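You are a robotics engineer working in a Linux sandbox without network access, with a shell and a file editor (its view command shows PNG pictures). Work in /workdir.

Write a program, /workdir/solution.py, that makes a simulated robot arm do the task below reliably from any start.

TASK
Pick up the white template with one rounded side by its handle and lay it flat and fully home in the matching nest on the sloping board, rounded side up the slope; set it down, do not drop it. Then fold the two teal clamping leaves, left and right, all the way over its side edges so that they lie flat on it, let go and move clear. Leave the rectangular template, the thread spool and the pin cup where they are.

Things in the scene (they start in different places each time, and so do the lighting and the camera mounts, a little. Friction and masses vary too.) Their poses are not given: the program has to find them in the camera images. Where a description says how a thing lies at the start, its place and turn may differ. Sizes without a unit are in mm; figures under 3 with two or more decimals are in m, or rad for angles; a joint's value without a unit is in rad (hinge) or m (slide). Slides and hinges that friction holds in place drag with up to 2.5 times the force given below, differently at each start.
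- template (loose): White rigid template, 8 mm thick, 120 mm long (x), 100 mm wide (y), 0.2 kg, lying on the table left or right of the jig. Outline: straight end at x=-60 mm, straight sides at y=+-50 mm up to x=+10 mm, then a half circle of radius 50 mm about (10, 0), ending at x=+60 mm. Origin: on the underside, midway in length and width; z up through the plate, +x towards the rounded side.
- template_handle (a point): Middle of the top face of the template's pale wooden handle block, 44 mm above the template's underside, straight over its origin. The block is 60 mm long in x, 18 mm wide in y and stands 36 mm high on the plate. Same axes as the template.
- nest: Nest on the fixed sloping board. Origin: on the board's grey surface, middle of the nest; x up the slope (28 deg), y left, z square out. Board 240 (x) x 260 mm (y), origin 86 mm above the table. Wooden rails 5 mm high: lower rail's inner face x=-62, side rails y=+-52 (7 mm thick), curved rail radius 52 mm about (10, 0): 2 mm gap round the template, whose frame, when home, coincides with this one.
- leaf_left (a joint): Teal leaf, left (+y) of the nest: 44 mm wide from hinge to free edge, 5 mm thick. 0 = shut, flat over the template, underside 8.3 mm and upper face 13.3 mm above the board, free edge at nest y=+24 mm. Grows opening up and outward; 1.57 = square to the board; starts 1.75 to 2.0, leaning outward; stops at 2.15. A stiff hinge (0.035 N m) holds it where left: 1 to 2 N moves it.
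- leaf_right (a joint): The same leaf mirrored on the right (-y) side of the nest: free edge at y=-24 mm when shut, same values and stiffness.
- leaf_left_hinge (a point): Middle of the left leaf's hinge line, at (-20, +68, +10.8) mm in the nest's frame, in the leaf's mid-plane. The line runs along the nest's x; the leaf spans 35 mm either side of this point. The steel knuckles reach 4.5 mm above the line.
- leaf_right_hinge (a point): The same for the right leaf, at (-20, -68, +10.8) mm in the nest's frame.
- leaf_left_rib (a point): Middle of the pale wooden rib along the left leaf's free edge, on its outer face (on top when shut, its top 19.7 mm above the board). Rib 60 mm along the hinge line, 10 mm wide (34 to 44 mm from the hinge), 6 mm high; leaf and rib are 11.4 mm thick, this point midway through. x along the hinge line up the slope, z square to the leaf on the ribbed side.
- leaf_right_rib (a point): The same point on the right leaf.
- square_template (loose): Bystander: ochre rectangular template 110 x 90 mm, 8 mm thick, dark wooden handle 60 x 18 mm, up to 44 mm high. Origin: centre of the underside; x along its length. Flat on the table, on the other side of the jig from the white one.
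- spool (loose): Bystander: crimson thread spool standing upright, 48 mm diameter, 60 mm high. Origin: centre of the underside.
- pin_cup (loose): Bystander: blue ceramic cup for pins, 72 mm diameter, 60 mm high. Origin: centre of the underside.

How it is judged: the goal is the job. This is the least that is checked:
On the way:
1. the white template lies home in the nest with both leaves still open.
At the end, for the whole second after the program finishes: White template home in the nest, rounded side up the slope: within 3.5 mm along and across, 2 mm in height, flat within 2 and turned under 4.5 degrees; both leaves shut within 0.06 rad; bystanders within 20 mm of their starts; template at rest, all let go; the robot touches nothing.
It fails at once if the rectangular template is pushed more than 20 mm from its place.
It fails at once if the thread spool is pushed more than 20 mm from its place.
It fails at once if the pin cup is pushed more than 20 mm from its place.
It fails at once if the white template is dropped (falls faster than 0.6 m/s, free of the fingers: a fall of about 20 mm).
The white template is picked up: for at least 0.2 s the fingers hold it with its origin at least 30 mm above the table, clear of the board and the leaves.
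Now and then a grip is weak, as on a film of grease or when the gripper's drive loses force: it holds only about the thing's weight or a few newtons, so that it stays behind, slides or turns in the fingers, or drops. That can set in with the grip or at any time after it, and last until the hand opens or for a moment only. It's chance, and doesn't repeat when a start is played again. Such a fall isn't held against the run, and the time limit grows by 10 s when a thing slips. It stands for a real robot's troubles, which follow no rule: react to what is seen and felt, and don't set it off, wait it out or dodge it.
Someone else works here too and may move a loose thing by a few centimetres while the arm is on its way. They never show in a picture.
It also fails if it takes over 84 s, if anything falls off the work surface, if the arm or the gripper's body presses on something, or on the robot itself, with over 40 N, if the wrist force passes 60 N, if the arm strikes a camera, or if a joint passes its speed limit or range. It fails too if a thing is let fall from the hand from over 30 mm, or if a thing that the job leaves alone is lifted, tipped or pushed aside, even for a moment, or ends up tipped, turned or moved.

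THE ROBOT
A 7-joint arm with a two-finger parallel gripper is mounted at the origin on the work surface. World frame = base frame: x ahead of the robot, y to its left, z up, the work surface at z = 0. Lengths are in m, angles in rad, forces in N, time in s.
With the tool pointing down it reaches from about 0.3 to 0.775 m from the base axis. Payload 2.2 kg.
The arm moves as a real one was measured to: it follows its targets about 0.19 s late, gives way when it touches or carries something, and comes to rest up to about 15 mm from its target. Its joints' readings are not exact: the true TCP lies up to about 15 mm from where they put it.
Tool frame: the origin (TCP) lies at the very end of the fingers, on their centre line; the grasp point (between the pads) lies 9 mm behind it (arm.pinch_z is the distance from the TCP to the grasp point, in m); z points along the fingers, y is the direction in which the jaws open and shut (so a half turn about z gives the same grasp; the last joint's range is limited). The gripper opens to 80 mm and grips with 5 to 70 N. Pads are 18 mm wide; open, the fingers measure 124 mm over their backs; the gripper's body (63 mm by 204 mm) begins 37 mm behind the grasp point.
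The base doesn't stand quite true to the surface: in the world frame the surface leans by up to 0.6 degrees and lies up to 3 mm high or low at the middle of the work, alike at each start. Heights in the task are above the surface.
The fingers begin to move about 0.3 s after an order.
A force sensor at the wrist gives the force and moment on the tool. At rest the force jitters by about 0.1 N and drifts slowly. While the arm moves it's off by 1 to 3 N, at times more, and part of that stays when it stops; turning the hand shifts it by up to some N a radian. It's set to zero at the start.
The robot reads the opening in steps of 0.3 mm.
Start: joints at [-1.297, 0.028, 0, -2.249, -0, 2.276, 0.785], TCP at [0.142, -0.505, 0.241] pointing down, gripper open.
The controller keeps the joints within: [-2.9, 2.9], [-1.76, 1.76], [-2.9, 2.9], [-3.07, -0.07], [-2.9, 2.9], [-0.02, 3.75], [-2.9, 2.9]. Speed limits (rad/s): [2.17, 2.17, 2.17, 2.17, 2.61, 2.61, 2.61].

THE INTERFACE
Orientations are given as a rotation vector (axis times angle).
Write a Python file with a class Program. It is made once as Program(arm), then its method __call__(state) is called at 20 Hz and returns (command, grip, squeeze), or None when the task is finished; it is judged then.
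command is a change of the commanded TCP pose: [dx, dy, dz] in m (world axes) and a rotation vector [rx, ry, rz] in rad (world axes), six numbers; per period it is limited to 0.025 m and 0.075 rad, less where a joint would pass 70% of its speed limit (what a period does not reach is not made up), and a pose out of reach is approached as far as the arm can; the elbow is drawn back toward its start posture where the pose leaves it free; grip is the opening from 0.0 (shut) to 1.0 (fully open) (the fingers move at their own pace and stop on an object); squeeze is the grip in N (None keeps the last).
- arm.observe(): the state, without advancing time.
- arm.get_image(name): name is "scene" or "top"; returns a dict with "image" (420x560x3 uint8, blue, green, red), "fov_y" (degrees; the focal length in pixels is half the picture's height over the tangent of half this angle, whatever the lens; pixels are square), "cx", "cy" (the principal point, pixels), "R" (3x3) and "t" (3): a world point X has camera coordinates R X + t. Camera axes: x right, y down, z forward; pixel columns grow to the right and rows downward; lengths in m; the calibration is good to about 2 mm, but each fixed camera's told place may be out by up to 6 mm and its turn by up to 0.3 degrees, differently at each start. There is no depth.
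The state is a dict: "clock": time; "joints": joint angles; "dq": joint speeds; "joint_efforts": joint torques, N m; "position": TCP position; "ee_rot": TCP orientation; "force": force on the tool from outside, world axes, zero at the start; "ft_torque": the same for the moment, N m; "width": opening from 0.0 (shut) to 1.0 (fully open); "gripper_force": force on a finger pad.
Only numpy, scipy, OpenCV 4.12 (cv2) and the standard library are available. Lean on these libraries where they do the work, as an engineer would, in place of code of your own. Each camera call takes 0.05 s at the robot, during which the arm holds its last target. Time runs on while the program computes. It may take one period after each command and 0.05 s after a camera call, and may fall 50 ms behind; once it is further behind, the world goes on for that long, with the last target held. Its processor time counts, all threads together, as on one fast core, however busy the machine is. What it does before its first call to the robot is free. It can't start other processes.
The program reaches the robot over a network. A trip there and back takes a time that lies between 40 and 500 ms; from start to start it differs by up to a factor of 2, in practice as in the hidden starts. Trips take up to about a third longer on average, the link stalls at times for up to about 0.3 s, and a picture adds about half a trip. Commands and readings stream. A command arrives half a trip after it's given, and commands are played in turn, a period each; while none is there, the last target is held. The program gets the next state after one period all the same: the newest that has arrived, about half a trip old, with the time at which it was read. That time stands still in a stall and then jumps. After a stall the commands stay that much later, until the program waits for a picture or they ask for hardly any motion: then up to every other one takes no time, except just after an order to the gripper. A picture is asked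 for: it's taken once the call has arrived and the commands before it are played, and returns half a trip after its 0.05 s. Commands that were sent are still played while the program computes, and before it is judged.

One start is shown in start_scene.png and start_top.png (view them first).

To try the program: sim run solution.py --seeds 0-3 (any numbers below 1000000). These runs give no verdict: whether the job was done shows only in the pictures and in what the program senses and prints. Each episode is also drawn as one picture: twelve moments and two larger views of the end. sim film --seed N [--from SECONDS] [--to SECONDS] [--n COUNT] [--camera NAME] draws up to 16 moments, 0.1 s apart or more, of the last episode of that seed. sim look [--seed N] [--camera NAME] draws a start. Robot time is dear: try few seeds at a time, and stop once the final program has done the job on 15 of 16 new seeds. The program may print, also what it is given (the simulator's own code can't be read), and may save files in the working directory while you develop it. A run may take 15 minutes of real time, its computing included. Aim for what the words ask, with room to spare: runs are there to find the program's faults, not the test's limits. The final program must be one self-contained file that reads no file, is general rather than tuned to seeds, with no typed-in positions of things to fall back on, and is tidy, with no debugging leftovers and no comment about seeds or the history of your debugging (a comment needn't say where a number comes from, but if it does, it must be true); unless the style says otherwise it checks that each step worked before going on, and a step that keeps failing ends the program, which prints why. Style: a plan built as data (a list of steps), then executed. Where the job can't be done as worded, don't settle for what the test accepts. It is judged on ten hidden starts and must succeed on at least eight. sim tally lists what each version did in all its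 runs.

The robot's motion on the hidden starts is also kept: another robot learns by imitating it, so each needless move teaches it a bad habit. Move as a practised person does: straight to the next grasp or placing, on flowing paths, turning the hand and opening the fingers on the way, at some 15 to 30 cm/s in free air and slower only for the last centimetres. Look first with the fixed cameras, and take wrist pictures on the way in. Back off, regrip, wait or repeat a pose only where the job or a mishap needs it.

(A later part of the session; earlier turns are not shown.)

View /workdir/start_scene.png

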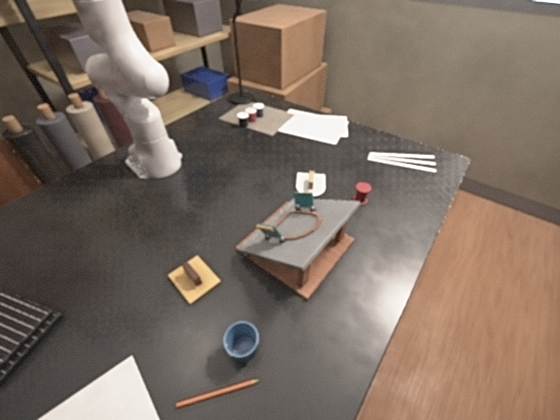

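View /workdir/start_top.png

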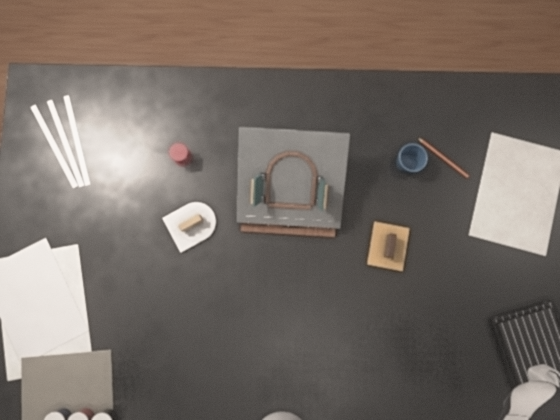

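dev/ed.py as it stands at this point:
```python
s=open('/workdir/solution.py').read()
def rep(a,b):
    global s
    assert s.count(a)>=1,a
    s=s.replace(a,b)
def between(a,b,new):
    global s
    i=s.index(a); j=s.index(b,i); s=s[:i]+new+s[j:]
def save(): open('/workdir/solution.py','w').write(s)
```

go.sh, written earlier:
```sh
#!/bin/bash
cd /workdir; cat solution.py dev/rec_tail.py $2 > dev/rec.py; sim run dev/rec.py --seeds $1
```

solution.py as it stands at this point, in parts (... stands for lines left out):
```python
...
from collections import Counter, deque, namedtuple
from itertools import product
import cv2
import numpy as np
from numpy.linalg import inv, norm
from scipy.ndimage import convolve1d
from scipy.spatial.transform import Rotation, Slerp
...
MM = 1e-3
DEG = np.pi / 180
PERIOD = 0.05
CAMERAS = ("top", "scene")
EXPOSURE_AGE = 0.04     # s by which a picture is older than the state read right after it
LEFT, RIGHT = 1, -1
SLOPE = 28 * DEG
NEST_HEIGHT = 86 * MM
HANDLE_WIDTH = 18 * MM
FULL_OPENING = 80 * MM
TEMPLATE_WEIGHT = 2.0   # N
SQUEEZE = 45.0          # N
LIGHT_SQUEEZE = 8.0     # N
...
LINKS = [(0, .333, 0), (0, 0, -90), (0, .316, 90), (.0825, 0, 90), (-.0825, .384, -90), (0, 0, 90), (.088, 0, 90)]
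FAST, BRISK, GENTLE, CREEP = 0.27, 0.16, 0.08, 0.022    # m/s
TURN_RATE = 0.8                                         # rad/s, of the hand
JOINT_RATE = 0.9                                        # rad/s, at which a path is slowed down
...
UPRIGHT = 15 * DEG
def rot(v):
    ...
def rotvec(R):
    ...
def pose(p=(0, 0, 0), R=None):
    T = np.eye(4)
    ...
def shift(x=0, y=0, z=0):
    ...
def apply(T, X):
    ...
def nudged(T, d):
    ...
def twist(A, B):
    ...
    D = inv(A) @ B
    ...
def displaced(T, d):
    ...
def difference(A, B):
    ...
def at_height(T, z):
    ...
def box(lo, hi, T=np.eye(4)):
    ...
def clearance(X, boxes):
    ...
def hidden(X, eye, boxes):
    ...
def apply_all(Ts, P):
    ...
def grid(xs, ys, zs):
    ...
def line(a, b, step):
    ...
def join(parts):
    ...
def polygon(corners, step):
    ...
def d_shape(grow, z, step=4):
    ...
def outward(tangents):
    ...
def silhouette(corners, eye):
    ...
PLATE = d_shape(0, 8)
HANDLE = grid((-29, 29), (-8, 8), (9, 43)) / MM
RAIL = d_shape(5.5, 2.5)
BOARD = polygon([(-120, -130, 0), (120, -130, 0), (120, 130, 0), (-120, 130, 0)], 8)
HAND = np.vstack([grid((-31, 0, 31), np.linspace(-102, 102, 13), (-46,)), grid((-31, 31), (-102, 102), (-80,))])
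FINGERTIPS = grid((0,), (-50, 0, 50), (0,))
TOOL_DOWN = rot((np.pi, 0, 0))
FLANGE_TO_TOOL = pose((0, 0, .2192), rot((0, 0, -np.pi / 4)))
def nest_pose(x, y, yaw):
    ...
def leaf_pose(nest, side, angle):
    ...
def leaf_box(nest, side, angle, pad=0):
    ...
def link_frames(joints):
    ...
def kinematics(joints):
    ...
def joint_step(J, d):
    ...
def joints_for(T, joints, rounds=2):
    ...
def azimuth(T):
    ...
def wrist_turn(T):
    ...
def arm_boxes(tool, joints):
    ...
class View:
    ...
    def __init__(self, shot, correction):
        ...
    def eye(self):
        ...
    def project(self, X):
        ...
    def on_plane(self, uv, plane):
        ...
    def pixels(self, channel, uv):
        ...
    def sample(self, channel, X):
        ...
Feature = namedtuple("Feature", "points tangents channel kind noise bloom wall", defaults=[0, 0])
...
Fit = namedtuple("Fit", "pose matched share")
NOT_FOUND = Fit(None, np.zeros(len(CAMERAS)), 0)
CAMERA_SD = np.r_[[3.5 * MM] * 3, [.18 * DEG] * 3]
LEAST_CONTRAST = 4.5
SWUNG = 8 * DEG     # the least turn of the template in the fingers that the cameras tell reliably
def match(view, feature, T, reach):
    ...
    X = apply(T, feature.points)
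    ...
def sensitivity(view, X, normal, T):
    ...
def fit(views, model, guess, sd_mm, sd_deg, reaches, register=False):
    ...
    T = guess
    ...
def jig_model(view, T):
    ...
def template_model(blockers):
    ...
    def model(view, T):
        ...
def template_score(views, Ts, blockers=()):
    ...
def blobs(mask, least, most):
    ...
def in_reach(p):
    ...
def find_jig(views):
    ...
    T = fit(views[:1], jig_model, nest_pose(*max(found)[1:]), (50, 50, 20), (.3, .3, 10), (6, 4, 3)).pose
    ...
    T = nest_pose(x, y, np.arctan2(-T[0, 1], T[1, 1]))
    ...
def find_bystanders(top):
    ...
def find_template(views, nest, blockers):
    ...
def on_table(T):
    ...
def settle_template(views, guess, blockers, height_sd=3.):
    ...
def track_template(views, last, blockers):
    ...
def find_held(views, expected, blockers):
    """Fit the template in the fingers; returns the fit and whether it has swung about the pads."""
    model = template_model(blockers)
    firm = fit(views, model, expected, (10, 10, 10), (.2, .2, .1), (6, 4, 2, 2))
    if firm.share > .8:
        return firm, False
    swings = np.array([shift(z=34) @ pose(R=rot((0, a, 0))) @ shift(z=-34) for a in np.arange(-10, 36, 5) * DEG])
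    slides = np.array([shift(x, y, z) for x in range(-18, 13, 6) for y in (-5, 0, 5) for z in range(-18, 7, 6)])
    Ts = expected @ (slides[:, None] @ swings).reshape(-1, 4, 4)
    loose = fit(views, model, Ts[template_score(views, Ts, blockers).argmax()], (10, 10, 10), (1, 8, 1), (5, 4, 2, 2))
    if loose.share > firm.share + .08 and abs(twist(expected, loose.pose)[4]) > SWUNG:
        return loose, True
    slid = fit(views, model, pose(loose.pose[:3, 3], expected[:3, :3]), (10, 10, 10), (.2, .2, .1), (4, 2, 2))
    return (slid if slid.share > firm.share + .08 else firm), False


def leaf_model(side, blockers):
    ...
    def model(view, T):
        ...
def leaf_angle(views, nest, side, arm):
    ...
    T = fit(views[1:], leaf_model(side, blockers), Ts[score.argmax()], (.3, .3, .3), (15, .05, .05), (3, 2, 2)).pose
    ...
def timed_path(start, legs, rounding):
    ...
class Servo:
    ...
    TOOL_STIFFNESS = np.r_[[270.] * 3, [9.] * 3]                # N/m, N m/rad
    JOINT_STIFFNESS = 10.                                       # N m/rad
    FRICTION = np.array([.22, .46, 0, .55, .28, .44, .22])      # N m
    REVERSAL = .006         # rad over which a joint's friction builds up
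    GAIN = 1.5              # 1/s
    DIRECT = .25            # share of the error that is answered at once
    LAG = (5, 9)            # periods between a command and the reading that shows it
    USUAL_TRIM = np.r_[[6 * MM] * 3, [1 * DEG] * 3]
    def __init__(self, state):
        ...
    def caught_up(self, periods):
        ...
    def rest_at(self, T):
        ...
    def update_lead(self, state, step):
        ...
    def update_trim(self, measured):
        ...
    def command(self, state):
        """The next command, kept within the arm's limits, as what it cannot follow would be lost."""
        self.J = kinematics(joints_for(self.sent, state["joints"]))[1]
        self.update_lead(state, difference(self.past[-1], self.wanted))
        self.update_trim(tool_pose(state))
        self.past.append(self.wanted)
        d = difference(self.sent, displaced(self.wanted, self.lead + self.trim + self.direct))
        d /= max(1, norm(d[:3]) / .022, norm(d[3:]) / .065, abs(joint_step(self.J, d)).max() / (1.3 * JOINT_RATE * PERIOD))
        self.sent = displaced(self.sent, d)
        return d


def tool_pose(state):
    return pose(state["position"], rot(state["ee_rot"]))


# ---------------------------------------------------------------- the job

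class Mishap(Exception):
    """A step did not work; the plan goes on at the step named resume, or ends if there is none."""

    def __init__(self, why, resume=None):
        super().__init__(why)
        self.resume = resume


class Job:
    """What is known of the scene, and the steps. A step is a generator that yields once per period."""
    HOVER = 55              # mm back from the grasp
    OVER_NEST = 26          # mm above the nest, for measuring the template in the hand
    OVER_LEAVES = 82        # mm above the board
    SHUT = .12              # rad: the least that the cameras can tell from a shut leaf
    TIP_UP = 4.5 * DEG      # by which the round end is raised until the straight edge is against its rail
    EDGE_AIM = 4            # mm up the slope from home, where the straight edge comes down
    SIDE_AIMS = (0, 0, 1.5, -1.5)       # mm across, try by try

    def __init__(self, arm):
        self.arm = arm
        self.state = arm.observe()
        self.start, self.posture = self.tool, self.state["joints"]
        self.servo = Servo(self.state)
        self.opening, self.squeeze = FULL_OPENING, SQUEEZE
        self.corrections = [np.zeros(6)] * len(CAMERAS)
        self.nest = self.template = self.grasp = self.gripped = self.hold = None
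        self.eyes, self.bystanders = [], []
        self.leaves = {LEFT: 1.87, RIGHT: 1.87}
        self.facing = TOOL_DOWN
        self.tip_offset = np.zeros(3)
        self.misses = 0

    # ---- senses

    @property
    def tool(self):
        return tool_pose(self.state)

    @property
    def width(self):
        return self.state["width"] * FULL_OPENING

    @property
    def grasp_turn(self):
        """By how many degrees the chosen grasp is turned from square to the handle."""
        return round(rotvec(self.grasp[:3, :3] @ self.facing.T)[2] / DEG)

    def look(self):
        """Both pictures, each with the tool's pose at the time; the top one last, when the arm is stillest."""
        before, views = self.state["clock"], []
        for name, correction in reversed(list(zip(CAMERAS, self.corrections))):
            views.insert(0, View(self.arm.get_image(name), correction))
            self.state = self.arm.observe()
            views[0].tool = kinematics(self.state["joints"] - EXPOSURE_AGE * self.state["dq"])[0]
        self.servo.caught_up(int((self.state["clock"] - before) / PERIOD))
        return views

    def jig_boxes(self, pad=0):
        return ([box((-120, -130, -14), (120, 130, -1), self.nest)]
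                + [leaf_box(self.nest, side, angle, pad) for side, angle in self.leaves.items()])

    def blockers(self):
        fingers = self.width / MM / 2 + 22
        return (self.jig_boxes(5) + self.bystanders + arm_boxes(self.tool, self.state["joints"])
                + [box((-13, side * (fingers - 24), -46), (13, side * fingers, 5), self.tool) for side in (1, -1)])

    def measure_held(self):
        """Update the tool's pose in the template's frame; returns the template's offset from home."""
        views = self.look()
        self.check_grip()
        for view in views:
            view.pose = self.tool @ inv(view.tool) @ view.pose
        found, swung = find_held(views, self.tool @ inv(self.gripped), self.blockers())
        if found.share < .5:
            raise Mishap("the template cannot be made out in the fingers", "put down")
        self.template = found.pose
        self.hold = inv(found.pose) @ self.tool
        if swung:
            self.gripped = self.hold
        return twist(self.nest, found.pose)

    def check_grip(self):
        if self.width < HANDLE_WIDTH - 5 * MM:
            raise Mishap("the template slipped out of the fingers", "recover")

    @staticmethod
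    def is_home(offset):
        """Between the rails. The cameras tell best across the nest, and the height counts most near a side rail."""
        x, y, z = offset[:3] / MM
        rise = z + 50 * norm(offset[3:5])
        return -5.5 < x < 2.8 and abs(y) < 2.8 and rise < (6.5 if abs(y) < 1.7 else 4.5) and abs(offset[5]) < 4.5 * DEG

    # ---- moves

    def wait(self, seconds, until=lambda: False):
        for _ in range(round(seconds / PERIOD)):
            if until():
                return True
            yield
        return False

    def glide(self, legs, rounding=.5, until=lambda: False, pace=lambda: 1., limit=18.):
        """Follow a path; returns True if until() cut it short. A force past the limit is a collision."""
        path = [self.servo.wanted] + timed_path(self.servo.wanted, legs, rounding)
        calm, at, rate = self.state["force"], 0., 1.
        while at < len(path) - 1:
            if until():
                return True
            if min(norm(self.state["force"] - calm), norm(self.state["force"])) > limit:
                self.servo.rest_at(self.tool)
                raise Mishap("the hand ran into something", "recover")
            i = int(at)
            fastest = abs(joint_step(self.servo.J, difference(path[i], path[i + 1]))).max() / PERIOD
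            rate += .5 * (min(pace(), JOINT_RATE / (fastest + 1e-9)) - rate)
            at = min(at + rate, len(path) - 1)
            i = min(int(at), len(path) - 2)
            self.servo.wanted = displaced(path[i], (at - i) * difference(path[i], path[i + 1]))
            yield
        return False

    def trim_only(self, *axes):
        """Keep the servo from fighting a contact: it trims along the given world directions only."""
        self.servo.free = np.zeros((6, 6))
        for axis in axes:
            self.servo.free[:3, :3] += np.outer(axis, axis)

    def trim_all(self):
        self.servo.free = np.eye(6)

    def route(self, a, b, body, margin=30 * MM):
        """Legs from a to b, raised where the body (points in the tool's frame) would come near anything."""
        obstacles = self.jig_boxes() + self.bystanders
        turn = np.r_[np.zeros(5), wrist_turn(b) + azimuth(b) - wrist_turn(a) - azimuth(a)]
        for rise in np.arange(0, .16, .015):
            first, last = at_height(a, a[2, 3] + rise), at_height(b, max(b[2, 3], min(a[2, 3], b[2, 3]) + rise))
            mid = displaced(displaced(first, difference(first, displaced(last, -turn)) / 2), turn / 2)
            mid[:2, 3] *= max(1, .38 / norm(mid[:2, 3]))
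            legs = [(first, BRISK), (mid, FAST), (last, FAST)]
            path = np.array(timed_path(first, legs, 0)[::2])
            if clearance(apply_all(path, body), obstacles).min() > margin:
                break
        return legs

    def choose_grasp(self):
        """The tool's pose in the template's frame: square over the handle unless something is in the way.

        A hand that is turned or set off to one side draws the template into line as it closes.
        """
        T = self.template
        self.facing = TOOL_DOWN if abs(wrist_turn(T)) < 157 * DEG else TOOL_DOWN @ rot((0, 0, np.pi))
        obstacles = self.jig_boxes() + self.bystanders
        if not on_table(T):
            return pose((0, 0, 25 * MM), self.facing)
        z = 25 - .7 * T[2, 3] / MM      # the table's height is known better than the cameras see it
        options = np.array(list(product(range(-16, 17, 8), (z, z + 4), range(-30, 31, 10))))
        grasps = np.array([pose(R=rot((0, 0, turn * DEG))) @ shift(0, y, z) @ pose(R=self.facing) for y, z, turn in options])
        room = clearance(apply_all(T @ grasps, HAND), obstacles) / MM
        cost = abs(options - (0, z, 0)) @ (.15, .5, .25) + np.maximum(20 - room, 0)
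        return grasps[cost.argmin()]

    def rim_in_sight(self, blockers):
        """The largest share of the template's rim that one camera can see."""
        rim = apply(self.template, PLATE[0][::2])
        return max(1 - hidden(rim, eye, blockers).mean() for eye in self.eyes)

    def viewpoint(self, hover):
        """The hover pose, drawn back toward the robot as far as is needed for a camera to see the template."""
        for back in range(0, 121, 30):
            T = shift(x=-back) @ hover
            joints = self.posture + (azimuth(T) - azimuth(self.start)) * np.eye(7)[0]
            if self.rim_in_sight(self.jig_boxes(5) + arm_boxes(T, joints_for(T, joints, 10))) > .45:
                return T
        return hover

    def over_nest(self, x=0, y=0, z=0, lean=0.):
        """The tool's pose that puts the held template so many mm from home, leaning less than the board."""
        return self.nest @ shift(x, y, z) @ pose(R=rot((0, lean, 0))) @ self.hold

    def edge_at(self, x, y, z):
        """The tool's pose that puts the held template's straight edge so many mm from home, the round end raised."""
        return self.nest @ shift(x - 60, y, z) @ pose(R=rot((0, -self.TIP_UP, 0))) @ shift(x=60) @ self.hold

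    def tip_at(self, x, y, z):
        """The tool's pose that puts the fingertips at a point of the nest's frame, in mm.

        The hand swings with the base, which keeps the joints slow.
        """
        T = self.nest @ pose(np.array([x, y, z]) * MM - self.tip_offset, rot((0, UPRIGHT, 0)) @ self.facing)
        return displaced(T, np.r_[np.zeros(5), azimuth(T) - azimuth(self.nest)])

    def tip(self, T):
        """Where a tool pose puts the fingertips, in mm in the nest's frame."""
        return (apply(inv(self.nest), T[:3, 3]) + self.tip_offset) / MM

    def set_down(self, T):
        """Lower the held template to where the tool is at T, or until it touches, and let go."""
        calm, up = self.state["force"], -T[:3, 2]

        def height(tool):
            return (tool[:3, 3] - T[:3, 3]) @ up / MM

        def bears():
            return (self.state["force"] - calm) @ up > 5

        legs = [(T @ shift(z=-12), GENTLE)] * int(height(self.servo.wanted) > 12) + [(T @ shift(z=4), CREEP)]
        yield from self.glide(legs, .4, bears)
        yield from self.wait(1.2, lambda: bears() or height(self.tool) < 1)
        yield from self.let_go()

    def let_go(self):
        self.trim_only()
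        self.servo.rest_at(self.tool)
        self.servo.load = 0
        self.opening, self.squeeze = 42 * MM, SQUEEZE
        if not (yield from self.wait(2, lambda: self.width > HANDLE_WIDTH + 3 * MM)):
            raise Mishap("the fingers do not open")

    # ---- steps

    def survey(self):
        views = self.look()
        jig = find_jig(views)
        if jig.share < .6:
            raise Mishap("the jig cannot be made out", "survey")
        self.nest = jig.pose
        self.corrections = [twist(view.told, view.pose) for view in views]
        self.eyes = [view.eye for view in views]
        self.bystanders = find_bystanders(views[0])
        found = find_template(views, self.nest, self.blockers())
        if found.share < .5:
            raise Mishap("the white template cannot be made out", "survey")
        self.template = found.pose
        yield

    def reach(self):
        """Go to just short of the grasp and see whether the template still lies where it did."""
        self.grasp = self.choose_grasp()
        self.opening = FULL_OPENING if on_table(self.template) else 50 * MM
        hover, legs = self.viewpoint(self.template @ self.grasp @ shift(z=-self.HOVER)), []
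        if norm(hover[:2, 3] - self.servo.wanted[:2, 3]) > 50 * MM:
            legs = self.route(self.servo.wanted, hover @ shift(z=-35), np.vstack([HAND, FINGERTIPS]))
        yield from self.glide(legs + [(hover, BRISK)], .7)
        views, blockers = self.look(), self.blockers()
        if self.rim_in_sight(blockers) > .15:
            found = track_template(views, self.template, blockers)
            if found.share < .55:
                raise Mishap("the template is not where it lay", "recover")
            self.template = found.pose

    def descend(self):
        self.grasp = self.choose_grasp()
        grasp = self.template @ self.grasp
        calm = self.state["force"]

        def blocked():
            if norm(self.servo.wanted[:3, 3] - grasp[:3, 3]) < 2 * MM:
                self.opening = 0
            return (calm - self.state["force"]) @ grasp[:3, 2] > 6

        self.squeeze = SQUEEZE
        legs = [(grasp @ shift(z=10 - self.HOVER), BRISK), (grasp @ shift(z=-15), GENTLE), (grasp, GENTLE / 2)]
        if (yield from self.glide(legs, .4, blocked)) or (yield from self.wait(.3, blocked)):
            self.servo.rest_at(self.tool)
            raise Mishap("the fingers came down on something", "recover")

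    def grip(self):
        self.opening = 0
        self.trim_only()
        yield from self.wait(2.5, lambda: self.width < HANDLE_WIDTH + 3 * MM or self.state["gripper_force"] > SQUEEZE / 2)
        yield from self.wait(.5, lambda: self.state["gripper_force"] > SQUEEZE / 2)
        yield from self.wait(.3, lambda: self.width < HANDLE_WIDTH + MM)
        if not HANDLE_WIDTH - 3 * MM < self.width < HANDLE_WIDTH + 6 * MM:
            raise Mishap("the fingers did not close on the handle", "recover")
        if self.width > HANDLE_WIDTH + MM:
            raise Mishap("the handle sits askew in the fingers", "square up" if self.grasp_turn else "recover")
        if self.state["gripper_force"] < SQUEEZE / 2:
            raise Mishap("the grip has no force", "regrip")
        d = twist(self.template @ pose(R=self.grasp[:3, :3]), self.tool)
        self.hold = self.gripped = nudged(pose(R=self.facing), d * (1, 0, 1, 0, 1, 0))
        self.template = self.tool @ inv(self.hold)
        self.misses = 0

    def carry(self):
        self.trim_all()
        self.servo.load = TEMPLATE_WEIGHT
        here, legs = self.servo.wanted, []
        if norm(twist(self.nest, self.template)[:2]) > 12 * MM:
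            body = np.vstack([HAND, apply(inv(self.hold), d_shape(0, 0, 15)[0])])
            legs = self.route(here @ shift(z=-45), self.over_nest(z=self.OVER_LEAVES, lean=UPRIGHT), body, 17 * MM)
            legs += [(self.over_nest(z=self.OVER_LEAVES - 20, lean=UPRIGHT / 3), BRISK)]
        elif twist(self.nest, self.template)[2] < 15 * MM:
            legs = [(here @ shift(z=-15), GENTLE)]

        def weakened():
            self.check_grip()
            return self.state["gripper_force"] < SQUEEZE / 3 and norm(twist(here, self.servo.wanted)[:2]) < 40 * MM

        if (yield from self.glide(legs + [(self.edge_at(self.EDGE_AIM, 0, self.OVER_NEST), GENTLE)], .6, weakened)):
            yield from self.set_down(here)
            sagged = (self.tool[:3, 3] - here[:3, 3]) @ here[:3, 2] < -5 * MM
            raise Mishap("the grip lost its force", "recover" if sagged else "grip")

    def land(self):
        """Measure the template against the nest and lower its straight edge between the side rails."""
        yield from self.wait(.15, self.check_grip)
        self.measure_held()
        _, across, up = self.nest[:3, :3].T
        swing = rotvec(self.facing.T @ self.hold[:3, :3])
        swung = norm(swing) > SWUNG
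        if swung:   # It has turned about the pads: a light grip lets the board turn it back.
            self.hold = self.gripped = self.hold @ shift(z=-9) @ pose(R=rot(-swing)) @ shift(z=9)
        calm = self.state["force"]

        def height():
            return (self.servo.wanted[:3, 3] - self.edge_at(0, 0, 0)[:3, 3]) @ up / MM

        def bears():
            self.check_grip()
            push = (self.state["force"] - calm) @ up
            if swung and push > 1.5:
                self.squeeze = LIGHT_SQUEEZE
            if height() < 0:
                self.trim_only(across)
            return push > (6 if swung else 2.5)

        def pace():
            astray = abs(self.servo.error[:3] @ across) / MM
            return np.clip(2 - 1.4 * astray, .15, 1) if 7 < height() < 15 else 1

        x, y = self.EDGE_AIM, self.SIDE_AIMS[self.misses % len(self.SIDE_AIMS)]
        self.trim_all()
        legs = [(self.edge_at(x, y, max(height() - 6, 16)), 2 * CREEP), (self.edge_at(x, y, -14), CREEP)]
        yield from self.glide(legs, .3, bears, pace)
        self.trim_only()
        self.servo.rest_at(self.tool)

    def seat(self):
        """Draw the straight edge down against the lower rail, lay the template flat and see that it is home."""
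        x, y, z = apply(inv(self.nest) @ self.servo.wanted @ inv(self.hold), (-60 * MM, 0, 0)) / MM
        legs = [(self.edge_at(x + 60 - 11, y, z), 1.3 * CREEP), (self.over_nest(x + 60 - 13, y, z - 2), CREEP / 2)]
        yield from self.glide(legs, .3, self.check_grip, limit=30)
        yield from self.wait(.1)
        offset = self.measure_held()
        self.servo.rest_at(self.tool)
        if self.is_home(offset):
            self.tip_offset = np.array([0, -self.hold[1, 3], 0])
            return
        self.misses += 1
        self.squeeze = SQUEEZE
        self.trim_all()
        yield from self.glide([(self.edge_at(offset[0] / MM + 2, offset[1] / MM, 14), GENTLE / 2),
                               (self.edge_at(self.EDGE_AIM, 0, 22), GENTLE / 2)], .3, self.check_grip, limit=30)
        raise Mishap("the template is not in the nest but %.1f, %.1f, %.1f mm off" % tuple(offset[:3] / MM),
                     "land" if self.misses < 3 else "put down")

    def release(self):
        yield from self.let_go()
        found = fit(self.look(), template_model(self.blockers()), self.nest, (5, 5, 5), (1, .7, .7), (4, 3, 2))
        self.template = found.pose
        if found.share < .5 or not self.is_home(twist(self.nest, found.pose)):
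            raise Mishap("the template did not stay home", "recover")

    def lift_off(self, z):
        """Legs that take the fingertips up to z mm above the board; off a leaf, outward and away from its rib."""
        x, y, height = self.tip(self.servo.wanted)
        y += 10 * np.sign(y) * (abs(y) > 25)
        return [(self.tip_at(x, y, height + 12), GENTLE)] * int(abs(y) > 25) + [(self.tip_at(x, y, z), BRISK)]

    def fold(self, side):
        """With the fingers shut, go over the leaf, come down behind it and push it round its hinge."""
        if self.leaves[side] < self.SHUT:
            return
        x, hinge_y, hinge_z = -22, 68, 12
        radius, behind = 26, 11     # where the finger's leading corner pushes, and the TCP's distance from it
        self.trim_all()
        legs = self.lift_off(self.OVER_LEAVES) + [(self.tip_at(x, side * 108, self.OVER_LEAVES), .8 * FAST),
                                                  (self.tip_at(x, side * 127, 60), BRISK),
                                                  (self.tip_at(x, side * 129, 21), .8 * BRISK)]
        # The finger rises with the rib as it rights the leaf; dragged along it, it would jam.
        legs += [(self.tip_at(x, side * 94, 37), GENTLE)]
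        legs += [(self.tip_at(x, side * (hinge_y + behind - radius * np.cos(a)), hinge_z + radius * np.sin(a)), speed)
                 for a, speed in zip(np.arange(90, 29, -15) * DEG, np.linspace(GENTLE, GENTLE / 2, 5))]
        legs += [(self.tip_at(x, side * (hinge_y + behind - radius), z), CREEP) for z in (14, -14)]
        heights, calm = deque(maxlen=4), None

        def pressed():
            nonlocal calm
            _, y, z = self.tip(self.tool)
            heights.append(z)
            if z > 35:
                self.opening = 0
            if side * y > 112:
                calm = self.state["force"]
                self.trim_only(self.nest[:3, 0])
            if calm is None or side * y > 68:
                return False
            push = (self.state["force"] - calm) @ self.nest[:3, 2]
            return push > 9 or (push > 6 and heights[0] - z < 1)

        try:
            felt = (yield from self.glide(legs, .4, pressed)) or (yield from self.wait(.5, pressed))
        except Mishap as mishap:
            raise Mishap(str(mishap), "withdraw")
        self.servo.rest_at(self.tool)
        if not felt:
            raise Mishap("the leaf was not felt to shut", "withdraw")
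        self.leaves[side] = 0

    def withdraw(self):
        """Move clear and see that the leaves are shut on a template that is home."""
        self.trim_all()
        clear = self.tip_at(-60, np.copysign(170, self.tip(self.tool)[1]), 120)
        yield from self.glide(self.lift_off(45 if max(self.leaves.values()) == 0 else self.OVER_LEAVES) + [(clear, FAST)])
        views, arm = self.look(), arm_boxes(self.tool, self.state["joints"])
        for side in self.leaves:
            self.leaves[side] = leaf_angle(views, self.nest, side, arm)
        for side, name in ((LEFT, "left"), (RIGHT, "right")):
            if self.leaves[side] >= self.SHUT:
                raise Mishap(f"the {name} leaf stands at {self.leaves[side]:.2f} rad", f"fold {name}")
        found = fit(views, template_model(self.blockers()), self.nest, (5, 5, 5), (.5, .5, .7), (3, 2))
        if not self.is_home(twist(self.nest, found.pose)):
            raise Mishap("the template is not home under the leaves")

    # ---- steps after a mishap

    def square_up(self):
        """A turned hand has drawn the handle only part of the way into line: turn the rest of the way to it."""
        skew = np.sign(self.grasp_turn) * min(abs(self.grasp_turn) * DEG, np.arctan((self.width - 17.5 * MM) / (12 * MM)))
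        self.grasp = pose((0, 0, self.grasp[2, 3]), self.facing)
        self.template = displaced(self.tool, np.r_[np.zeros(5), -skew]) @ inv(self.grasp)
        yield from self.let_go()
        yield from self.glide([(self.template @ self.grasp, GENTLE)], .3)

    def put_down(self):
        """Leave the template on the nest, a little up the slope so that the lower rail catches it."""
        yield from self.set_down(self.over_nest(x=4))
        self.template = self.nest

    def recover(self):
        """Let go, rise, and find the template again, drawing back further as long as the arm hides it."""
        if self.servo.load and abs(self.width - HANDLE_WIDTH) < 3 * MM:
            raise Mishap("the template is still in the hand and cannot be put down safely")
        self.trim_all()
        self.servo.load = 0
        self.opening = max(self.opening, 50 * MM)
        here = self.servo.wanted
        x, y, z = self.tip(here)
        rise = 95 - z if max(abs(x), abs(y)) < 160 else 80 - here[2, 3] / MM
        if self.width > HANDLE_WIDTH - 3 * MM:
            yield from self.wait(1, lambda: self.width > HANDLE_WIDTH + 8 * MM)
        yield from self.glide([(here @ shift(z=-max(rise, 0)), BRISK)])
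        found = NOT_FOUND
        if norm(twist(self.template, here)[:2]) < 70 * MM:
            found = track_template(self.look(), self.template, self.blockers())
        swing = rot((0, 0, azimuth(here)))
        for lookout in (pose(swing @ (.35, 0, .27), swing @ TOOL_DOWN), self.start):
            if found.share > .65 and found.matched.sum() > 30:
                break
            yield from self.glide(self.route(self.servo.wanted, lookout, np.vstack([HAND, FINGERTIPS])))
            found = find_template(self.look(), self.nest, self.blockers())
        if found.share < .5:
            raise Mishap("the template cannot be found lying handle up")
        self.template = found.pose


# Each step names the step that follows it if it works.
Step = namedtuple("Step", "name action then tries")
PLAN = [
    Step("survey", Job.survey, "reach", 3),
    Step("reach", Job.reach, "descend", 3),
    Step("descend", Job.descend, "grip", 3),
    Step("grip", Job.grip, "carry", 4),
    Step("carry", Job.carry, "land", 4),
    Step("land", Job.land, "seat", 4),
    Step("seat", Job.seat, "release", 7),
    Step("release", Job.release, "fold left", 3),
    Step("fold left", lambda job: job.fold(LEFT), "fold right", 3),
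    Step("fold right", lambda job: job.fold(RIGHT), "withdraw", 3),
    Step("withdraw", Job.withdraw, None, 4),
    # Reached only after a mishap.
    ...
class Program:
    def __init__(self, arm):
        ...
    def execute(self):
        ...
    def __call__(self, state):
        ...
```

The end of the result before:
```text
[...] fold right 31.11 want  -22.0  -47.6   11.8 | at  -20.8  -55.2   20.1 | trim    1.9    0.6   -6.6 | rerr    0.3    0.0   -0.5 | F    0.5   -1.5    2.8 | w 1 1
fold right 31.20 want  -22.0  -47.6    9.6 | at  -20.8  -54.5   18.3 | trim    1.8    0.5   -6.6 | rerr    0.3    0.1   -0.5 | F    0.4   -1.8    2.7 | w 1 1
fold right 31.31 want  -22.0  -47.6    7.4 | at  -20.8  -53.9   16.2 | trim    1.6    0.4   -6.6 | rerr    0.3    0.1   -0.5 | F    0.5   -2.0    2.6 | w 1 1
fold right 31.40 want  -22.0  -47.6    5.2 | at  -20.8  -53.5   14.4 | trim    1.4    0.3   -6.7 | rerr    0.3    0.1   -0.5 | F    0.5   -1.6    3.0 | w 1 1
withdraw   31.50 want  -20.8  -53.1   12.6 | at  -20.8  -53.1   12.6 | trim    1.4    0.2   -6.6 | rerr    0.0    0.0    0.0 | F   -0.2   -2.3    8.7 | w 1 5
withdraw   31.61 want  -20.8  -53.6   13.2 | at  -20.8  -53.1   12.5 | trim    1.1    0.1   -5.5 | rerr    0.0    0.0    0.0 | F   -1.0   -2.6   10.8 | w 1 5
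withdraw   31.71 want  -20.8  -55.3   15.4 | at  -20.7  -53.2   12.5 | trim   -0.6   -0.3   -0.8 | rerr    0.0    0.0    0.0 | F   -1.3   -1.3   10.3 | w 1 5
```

```bash
cd /workdir/dev && cat held.py | head -30; cat > sc.py <<'EOF'
import sys,pickle; sys.path.insert(0,'/workdir')
from solution import *
for k in sys.argv[1:]:
    D=pickle.load(open(f'/workdir/data/r{k}.pkl','rb')); S=D['shots']
    for a,b in zip(S[::2],S[1::2]):
        if b['step'] not in('survey','reach','recover'): continue
        j=Job.__new__(Job); j.state=b['state']; j.nest=D['nest']; j.leaves=b['leaves']; j.bystanders=D['by']
        views=[View(b['shot'],D['corr'][0]),View(a['shot'],D['corr'][1])]; bl=j.blockers()
        out=[]
        for nm,f in (('last',lambda:track_template(views,b['template'],bl) if b['template'] is not None else NOT_FOUND),('nest',lambda:track_template(views,j.nest@shift(z=20),bl)),('find',lambda:find_template(views,j.nest,bl))):
            r=f()
            out.append('%s -'%nm if r.pose is None else '%s %s sh %.2f n %d sc %.2f'%(nm,(r.pose[:3,3]*1e3).round(),r.share,r.matched.sum(),template_score(views,r.pose[None],bl)[0]))
        print(k,b['step'],'%.1f'%b['state']['clock'],' | '.join(out))
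EOF
python sc.py 3632 4862 9520 7098 6905 9539
```

```text
from off import *
def pairs(d):
    sh=d['shots']; return [sorted((sh[i],sh[i+1]),key=lambda x:x['name']!='top') for i in range(0,len(sh)-1,2)]
def setup(d,p,corr):
    class A:
        k=0
        def observe(s): return p[s.k]['state']
        def get_image(s,n): s.k=CAMERAS.index(n); return p[s.k]['shot']
    j=Job(A()); j.nest=d['nest']; j.corrections=corr; j.bystanders=d['by']; j.hold=p[0]['hold']; j.template=p[0]['template']; j.eyes=[]; j.leaves=p[0]['leaves']
    return j
def redo(d):
    V=[View(s['shot'],np.zeros(6)) for s in pairs(d)[0]]; d['nest']=find_jig(V).pose; return [twist(v.told,v.pose) for v in V]
def draw(V,model,T,size=64,z=6):
    out=[]
    for v in V:
        o=v.project(T[:3,3]+T[:3,2]*.01)-size/2
        im=cv2.warpAffine(v.img,np.array([[z,0,-o[0]*z],[0,z,-o[1]*z]]),(size*z,)*2,flags=cv2.INTER_CUBIC)
        for f in model(v,T):
            if not len(f.points): continue
            X,n,off,w=match(v,f,T,2); uv=v.project(X)
            for a,b,ww in zip(uv,uv+n*off[:,None],w):
                P=lambda a:tuple(((a-o)*z*16).astype(int))
                cv2.circle(im,P(a),20,(0,255,0) if ww>0 else (0,0,255),-1,cv2.LINE_AA,4); cv2.line(im,P(a),P(b),(255,0,0),1,cv2.LINE_AA,4)
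        out.append(im)
    return np.vstack(out)
_i=View.__init__
def init(s,shot,c): _i(s,shot,c); s.img=shot['image']
View.__init__=init
sc=np.r_[[1e3]*3,[57.3]*3]
if __name__=='__main__':
3632 survey 0.3 last - | nest [610.  -2.  79.] sh 0.50 n 99 sc 0.52 | find [469. 308.   4.] sh 0.91 n 236 sc 0.97
3632 reach 5.3 last [469. 306.   4.] sh 0.90 n 97 sc 0.96 | nest [615.   8.  94.] sh 0.34 n 70 sc 0.30 | find -
3632 recover 11.8 last [485. 296.   3.] sh 0.87 n 111 sc 0.86 | nest [612.  -3.  94.] sh 0.34 n 78 sc 0.23 | find -
3632 reach 13.2 last [485. 296.   3.] sh 0.89 n 97 sc 0.96 | nest [614.  -3.  96.] sh 0.34 n 67 sc 0.22 | find -
4862 survey 0.3 last - | nest [622. -49.  96.] sh 0.39 n 84 sc 0.32 | find [ 470. -323.    3.] sh 0.76 n 204 sc 1.00
4862 reach 3.1 last [ 473. -322.    3.] sh 0.94 n 97 sc 1.00 | nest [560. -44.  74.] sh 0.31 n 70 sc 0.22 | find -
4862 recover 10.0 last [ 482. -302.    3.] sh 0.81 n 217 sc 1.00 | nest [612. -51.  96.] sh 0.39 n 96 sc 0.29 | find [ 482. -302.    3.] sh 0.80 n 216 sc 1.00
4862 reach 12.5 last [ 484. -301.    3.] sh 0.90 n 92 sc 1.00 | nest [619. -57. 110.] sh 0.36 n 94 sc 0.23 | find -
9520 survey 0.3 last - | nest [553.  63.  89.] sh 0.40 n 99 sc 0.26 | find [554. 367.   1.] sh 0.96 n 255 sc 0.97
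9520 reach 5.4 last [553. 365.   1.] sh 0.91 n 117 sc 0.94 | nest [562.  66.  99.] sh 0.35 n 88 sc 0.09 | find -
9520 recover 12.6 last [611. 252.   1.] sh 0.08 n 14 sc -0.11 | nest [553.  64.  86.] sh 0.35 n 75 sc 0.20 | find -
9520 recover 15.7 last [602. 246.   1.] sh 0.07 n 11 sc -0.11 | nest [553.  63.  88.] sh 0.37 n 88 sc 0.22 | find -
7098 survey 0.4 last - | nest [581. -16. 107.] sh 0.37 n 93 sc 0.29 | find [478. 347.   3.] sh 0.93 n 247 sc 0.98
7098 reach 5.3 last [459. 322.   2.] sh 0.88 n 106 sc 0.96 | nest [581. -16. 107.] sh 0.38 n 95 sc 0.28 | find -
7098 recover 18.8 last [452. 415.   2.] sh 0.03 n 8 sc 0.07 | nest [581. -16. 107.] sh 0.39 n 96 sc 0.29 | find -
7098 recover 22.1 last [465. 395.   2.] sh 0.04 n 11 sc 0.09 | nest [581. -16. 107.] sh 0.39 n 98 sc 0.29 | find [355.  17.   3.] sh 0.92 n 246 sc 0.98
7098 reach 25.8 last [355.  18.   2.] sh 0.89 n 119 sc 0.97 | nest [581. -16. 107.] sh 0.40 n 99 sc 0.29 | find -
7098 recover 31.2 last [363.  20.   2.] sh 0.95 n 145 sc 0.97 | nest [581. -16. 106.] sh 0.37 n 93 sc 0.28 | find -
7098 recover 34.3 last [362.  20.   3.] sh 0.92 n 245 sc 0.99 | nest [582. -16. 107.] sh 0.38 n 95 sc 0.29 | find [362.  20.   3.] sh 0.90 n 238 sc 0.99
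7098 reach 37.9 last [363.  20.   2.] sh 0.86 n 113 sc 0.97 | nest [581. -16. 107.] sh 0.39 n 98 sc 0.29 | find -
6905 survey 0.3 last - | nest [564.  84.  83.] sh 0.48 n 104 sc 0.43 | find [523. 294.   5.] sh 0.91 n 140 sc 0.96
6905 reach 4.8 last [524. 294.   5.] sh 0.88 n 75 sc 0.96 | nest [556.  83. 109.] sh 0.38 n 87 sc 0.09 | find [524. 294.   4.] sh 0.89 n 76 sc 0.96
9539 survey 0.4 last - | nest [565. -23.  98.] sh 0.45 n 112 sc 0.34 | find [ 546. -351.    6.] sh 0.94 n 260 sc 1.00
9539 reach 3.8 last [ 547. -351.    6.] sh 1.00 n 83 sc 1.00 | nest [566. -22.  98.] sh 0.40 n 89 sc 0.40 | find -
```

```bash
cd /workdir/dev && cat > e2.py <<'EOF'
from ed import *
rep('''        found = NOT_FOUND
        if norm(twist(self.template, here)[:2]) < 70 * MM:
            found = track_template(self.look(), self.template, self.blockers())
''','''        found = track_template(self.look(), self.template, self.blockers())
''')
rep('''        def bears():
            return (self.state["force"] - calm) @ up > 5
''','''        def bears():
            self.check_grip()
            return (self.state["force"] - calm) @ up > 5
''')
rep("side * 129, 21)","side * 129, 24)")
rep("side * 94, 37)","side * 94, 40)")
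rep("radius, behind = 26, 11 ","radius, behind = 27, 11 ")
save()
EOF
python e2.py
cat > swing.py <<'EOF'

_SW={3632:14,4862:22}; _WEAK={9520:'mid',7098:'land'}
def _key(j): return int(abs(j.arm.p.shots[0]['shot']['t'][0])*1e9)%10000
_cg=Job.choose_grasp; _gr=Job.grip
def _choose(j):
    g=_cg(j); a=_SW.get(_key(j),0)*DEG*(not getattr(j,'did',0))
    j.pitch=a
    return shift(z=34)@pose(R=rot((0,-a,0)))@shift(z=-34)@g
def _grip(j):
    yield from _gr(j)
    if j.pitch:
        j.did=1; j.hold=j.gripped=pose((0,0,.023),j.facing); print('inject swing',j.pitch/DEG)
Job.choose_grasp=_choose
PLAN[3]=PLAN[3]._replace(action=_grip)
def _inject(s,r):
    j=s.job; m=_WEAK.get(_key(j)); k=s.__dict__.setdefault('inj',{'n':0})
    if m and k['n']==0 and j.hold is not None:
        d=twist(j.nest,j.servo.wanted@inv(j.hold))[:3]/MM
        if (m=='mid' and abs(d[1])<220) or (m=='land' and s.step()=='land'): k['n']=1; print('inject weak',j.state['clock'])
    if k['n']==1:
        if r[1]>.3: k['n']=2
        return r[0],r[1],5.
    return r
Program.inject=_inject
EOF
cd ..; dev/go.sh 10-13 dev/swing.py
```

```text
seed 10: ran (26.17 s, 0.06 s of it while the program computed)
  peaks (forces smoothed over 0.04 s; joint_speed as a share of its limit): {'wrist_N': 11.18, 'joint_speed': 0.38}
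  printed:
       0.0 None/find_jig [ 0.  0.  0. -0. -0. -0.] n=[151.  99.] 0.99
       0.0 None/settle_template [469.  307.8   3.5   0.5  -0.2  36.4] n=[138.  98.] 0.91
       4.7 reach/settle_template [469.5 306.9   3.5   0.5  -0.3  36.6] n=[21. 92.] 0.91
    inject swing 14.0
       10.7 land/find_held [-10.8   2.2  26.6   0.2  -4.   -0.6] n=[51. 39.] 0.68
       10.7 land/find_held [-12.8   2.5  32.1   0.4  11.7  -1.9] n=[50. 85.] 0.95
       14.2 seat/find_held [-2.7  0.9 -0.3 -0.1 -0.4  0.1] n=[46. 68.] 0.99
       15.1 release/release [-2.9  1.5 -0.2  0.2 -0.6  0. ] n=[38. 63.] 0.95
    Done: the template is home and both leaves are shut.
       24.4 withdraw/leaf_angle [-20.  -68.   10.8  -4.    0.   -0. ] n=[19.] 0.86
       24.4 withdraw/withdraw [-2.3  1.8  0.8  0.2  0.2 -0. ] n=[73. 51.] 0.80
    id 3632 leaves {1: 0.01, -1: -0.07} grasp [ 3.  0. 23.] hold [ 8.2 -1.6 23.8]
        reach 0.4-4.7 Fmax 2 dq 0.86 ;    descend 4.7-6.8 Fmax 1 dq 0.32 ;    grip 6.8-7.4 Fmax 1 dq 0.08 ;    carry 7.5-10.5 Fmax 4 dq 1.00 ;    land 10.6-12.7 Fmax 3 dq 0.35 ;    seat 12.8-14.2 Fmax 5 dq 0.36 ;    fold left 15.1-19.0 Fmax 5 dq 0.94 tip [-20.9  56.3  16.1];    fold right 19.1-23.1 Fmax 11 dq 0.44 tip [-20.6 -58.3  16.3];
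seed 11: ran (25.72 s, 0.1 s of it while the program computed)
  peaks (forces smoothed over 0.04 s; joint_speed as a share of its limit): {'wrist_N': 11.83, 'joint_speed': 0.44}
  printed:
       0.0 None/find_jig [-0.  0.  0.  0. -0. -0.] n=[151. 104.] 1.00
       0.0 None/settle_template [ 470.4 -323.     2.9    0.    -0.5  -33.2] n=[114.  90.] 0.76
       2.7 reach/settle_template [ 471.4 -322.2    3.4   -0.3   -0.4  -34. ] n=[ 41. 105.] 0.87
    inject swing 22.0
       8.8 land/find_held [-10.3  -2.3  23.3   0.2  -4.7  -0.4] n=[48. 35.] 0.63
       8.8 land/find_held [-13.   -2.2  33.5  -0.3  18.5  -0. ] n=[50. 70.] 0.92
       13.0 seat/find_held [-2.7 -0.7  0.1 -0.4 -0.3  0.1] n=[43. 71.] 0.97
       13.9 release/release [-2.5 -0.4  0.4 -0.8 -0.4  0.1] n=[40. 65.] 0.94
    Done: the template is home and both leaves are shut.
       23.9 withdraw/leaf_angle [-20.1 -68.1  10.8  -1.7  -0.    0. ] n=[20.] 0.91
       23.9 withdraw/withdraw [-2.3 -0.7  0.3 -0.2 -0.   0. ] n=[62. 53.] 0.76
    id 4862 leaves {1: -0.0, -1: -0.03} grasp [ 4.  0. 23.] hold [ 4.7  4.7 19.4]
        reach 0.4-2.7 Fmax 2 dq 0.67 ;    descend 2.7-4.6 Fmax 1 dq 0.25 ;    grip 4.6-5.3 Fmax 1 dq 0.05 ;    carry 5.3-8.6 Fmax 3 dq 0.96 ;    land 8.6-11.5 Fmax 5 dq 0.68 ;    seat 11.6-13.0 Fmax 15 dq 0.32 ;    fold left 13.9-18.1 Fmax 4 dq 0.95 tip [-20.8  54.   13.3];    fold right 18.2-22.5 Fmax 12 dq 0.45 tip [-21.3 -56.3  12.7];
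seed 12: ran (27.79 s, 0.14 s of it while the program computed)
  peaks (forces smoothed over 0.04 s; joint_speed as a share of its limit): {'wrist_N': 13.92, 'joint_speed': 0.48}
  printed:
       0.0 None/find_jig [ 0.  0.  0.  0.  0. -0.] n=[151.  89.] 0.95
       0.0 None/settle_template [553.6 366.7   1.3  -0.    0.2 -39.8] n=[138. 117.] 0.96
       5.0 reach/settle_template [552.7 365.5   1.3   0.1   0.2 -39.6] n=[  0. 120.] 0.93
    inject weak 9.0083
       12.0 land/find_held [10.2 -5.1 30.8 -0.6 -4.9 -0.2] n=[55. 79.] 0.87
       16.0 seat/find_held [-1.1 -0.5  0.1 -0.3 -0.4  0.1] n=[53. 64.] 0.90
       16.8 release/release [-0.9 -0.1  0.4  0.8 -0.6  0.1] n=[49. 52.] 0.82
    Done: the template is home and both leaves are shut.
       26.1 withdraw/leaf_angle [-19.9 -67.9  10.8   3.7   0.   -0. ] n=[17.] 0.77
       26.1 withdraw/withdraw [-1.4 -0.1  0.9  0.3  0.4 -0.1] n=[62. 50.] 0.73
    id 9520 leaves {1: -0.01, -1: 0.06} grasp [ 0.  0. 24.] hold [-0.2  6.3 20. ]
        reach 0.4-4.9 Fmax 2 dq 0.80 ;    descend 5.0-6.9 Fmax 1 dq 0.26 ;    grip 7.0-7.5 Fmax 2 dq 0.07 ;    carry 7.5-11.8 Fmax 4 dq 1.26 ;    land 11.8-14.6 Fmax 3 dq 0.71 ;    seat 14.7-16.0 Fmax 10 dq 0.35 ;    fold left 16.8-20.8 Fmax 4 dq 0.96 tip [-20.9  56.9  17.1];    fold right 20.8-24.7 Fmax 14 dq 0.47 tip [-20.9 -59.   16.7];
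seed 13: ran (34.57 s, 0.05 s of it while the program computed)
  peaks (forces smoothed over 0.04 s; joint_speed as a share of its limit): {'wrist_N': 14.53, 'joint_speed': 0.37}; upsets: ['template was moved 32 mm at 3.8 s']
  printed:
       0.0 None/find_jig [ 0. -0.  0. -0. -0. -0.] n=[151. 101.] 1.00
       0.0 None/settle_template [477.6 347.    2.5   0.2   0.  -36.7] n=[138. 109.] 0.93
       4.9 reach/settle_template [459.4 322.    2.3   0.2  -0.3 -36. ] n=[  0. 107.] 0.88
    8.6 s, carry: the template slipped out of the fingers
       9.2 recover/settle_template [462.9 324.2   2.2   0.2  -0.2 -37. ] n=[ 19. 106.] 0.84
       10.8 reach/settle_template [463.  323.5   2.2   0.3  -0.2 -37.7] n=[ 11. 113.] 0.89
    inject weak 16.8417
       17.0 land/find_held [ 1.8  0.4 28.2  0.3 -5.3 -0.1] n=[61. 74.] 0.93
       21.2 seat/find_held [-1.7  0.8  0.7 -0.2  0.1  0.2] n=[53. 62.] 0.90
       22.5 release/release [-1.5  1.7  1.2  0.1  0.1 -0. ] n=[50. 62.] 0.91
    Done: the template is home and both leaves are shut.
       32.6 withdraw/leaf_angle [-19.9 -67.9  10.8  -2.5   0.   -0. ] n=[19.] 0.86
       32.6 withdraw/withdraw [-1.8  1.9  0.6  0.2  0.  -0.1] n=[72. 56.] 0.81
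    id 7098 leaves {1: 0.02, -1: -0.04} grasp [ 0.  0. 23.] hold [-1.3 -1.2 20.3]
        reach 0.5-10.8 Fmax 2 dq 0.73 ;    descend 4.9-12.8 Fmax 1 dq 0.37 ;    grip 7.1-13.4 Fmax 2 dq 0.07 ;    carry 7.7-16.8 Fmax 4 dq 0.95 ;    land 16.8-19.7 Fmax 3 dq 0.68 ;    seat 19.8-21.1 Fmax 12 dq 0.34 ;    fold left 22.5-26.9 Fmax 8 dq 0.93 tip [-21.2  55.8  15.9];    fold right 26.9-31.2 Fmax 14 dq 0.47 tip [-19.8 -59.9  16.8];
seed 10 drawn, picture: /workdir/pics/film_47_10.png
seed 11 drawn, picture: /workdir/pics/film_47_11.png
seed 12 drawn, picture: /workdir/pics/film_47_12.png
seed 13 drawn, picture: /workdir/pics/film_47_13.png
4 run
```

```bash
cd /workdir/dev && cat > e3.py <<'EOF'
from ed import *
rep("for x in range(-18, 13, 6) for y","for x in range(-24, 25, 6) for y")
rep('Step("withdraw", Job.withdraw, None, 4)','Step("withdraw", Job.withdraw, None, 3)')
rep('''        if not self.is_home(twist(self.nest, found.pose)):
            raise Mishap("the template is not home under the leaves")
''','''        offset = twist(self.nest, found.pose)
        if not self.is_home(offset):
            raise Mishap("the template is not home under the leaves")
        print("Seen at the end: template %.1f, %.1f, %.1f mm from home, leaves at %.2f and %.2f rad."
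              % (*offset[:3] / MM, *self.leaves.values()))
''')
save()
EOF
python e3.py; cd ..; python -m pyflakes solution.py 2>&1 | head; python - <<'EOF'
import re,ast,collections,pickle,numpy as np
s=open('solution.py').read()
names=collections.Counter(re.findall(r'[A-Za-z_]\w*',s))
t=ast.parse(s)
for n in ast.walk(t):
    nm=n.name if isinstance(n,(ast.FunctionDef,ast.ClassDef)) else n.id if isinstance(n,ast.Name) and isinstance(n.ctx,ast.Store) else n.attr if isinstance(n,ast.Attribute) and isinstance(n.ctx,ast.Store) else None
    if nm and names[nm]<2: print('once',nm)
print([ (i+1,len(l)) for i,l in enumerate(s.split('\n')) if len(l)>120])
print(re.findall(r'.*(?:seed|debug|open\().*',s))
D=pickle.load(open('data/r7098.pkl','rb'))
for l in D['log']:
    if 3.7<l[1]['clock']<5.4: print(round(l[1]['clock'],2),l[0],(np.linalg.norm(l[1]['position']-np.array([.478,.347,.03]))*1e3).round())
EOF
```

```text
once __call__
[(608, 123), (774, 125), (888, 122), (1032, 122), (1050, 122)]
[]
3.76 reach 268.0
3.81 reach 256.0
3.86 reach 243.0
3.91 reach 231.0
3.95 reach 220.0
4.01 reach 205.0
4.06 reach 193.0
4.1 reach 183.0
4.16 reach 170.0
4.21 reach 159.0
4.26 reach 148.0
4.31 reach 138.0
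4.36 reach 128.0
4.41 reach 119.0
4.46 reach 111.0
4.5 reach 105.0
4.56 reach 97.0
4.61 reach 90.0
4.66 reach 84.0
4.71 reach 78.0
4.76 reach 72.0
4.79 reach 68.0
4.86 reach 61.0
4.9 descend 57.0
```

```bash
cd /workdir/dev && cat > e4.py <<'EOF'
from ed import *
rep('''        d /= max(1, norm(d[:3]) / .022, norm(d[3:]) / .065, abs(joint_step(self.J, d)).max() / (1.3 * JOINT_RATE * PERIOD))
''','''        fastest = abs(joint_step(self.J, d)).max() / PERIOD
        d /= max(1, norm(d[:3]) / .022, norm(d[3:]) / .065, fastest / (1.3 * JOINT_RATE))
''')
rep('''        grasps = np.array([pose(R=rot((0, 0, turn * DEG))) @ shift(0, y, z) @ pose(R=self.facing) for y, z, turn in options])
''','''        grasps = np.array([pose(R=rot((0, 0, turn * DEG))) @ shift(0, y, z) @ pose(R=self.facing)
                           for y, z, turn in options])
''')
rep('''        yield from self.wait(2.5, lambda: self.width < HANDLE_WIDTH + 3 * MM or self.state["gripper_force"] > SQUEEZE / 2)
        yield from self.wait(.5, lambda: self.state["gripper_force"] > SQUEEZE / 2)
''','''
        def firm():
            return self.state["gripper_force"] > SQUEEZE / 2

        yield from self.wait(2.5, lambda: self.width < HANDLE_WIDTH + 3 * MM or firm())
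        yield from self.wait(.5, firm)
''')
rep('''        if self.state["gripper_force"] < SQUEEZE / 2:
''','''        if not firm():
''')
rep('''        yield from self.glide(self.lift_off(45 if max(self.leaves.values()) == 0 else self.OVER_LEAVES) + [(clear, FAST)])
''','''        height = 45 if max(self.leaves.values()) < self.SHUT else self.OVER_LEAVES
        yield from self.glide(self.lift_off(height) + [(clear, FAST)])
''')
rep('''        skew = np.sign(self.grasp_turn) * min(abs(self.grasp_turn) * DEG, np.arctan((self.width - 17.5 * MM) / (12 * MM)))
''','''        felt = np.arctan((self.width - 17.5 * MM) / (12 * MM))
        skew = np.clip(self.grasp_turn * DEG, -felt, felt)
''')
save()
EOF
python e4.py; cd ..; sim run solution.py --seeds 100-103
```

```text
seed 100: ran (26.32 s)
  peaks (forces smoothed over 0.04 s; joint_speed as a share of its limit): {'wrist_N': 12.5, 'joint_speed': 0.38}
  printed:
    Seen at the end: template -2.1, 1.5, 1.2 mm from home, leaves at 0.01 and -0.02 rad.
    Done: the template is home and both leaves are shut.
seed 101: ran (28.32 s)
  peaks (forces smoothed over 0.04 s; joint_speed as a share of its limit): {'wrist_N': 12.21, 'joint_speed': 0.51}
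  printed:
    Seen at the end: template -2.1, 1.4, 1.4 mm from home, leaves at 0.03 and 0.04 rad.
    Done: the template is home and both leaves are shut.
seed 102: ran (26.71 s)
  peaks (forces smoothed over 0.04 s; joint_speed as a share of its limit): {'wrist_N': 12.04, 'joint_speed': 0.38}; upsets: ['template was moved 26 mm at 3.5 s']
  printed:
    Seen at the end: template -1.6, 1.0, 0.1 mm from home, leaves at 0.02 and -0.01 rad.
    Done: the template is home and both leaves are shut.
seed 103: ran (74.42 s)
  peaks (forces smoothed over 0.04 s; joint_speed as a share of its limit): {'wrist_N': 17.32, 'joint_speed': 0.47}; upsets: ['template was moved 18 mm at 2.2 s']
  printed:
    15.9 s, seat: the template is not in the nest but -23.3, 12.4, 8.1 mm off
    21.0 s, seat: the template is not in the nest but -9.3, 4.5, 7.3 mm off
    25.7 s, seat: the template is not in the nest but -15.4, 12.2, 9.3 mm off
    38.5 s, seat: the template is not in the nest but -3.8, 3.7, 6.1 mm off
    43.2 s, seat: the template is not in the nest but -7.0, 4.6, 5.9 mm off
    48.9 s, seat: the template is not in the nest but -12.8, 5.2, 6.3 mm off
    Seen at the end: template -2.4, -0.4, 1.5 mm from home, leaves at 0.04 and -0.07 rad.
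    Done: the template is home and both leaves are shut.
seed 100 drawn, picture: /workdir/pics/film_51_100.png
seed 101 drawn, picture: /workdir/pics/film_51_101.png
seed 102 drawn, picture: /workdir/pics/film_51_102.png
seed 103 drawn, picture: /workdir/pics/film_51_103.png
4 run
```

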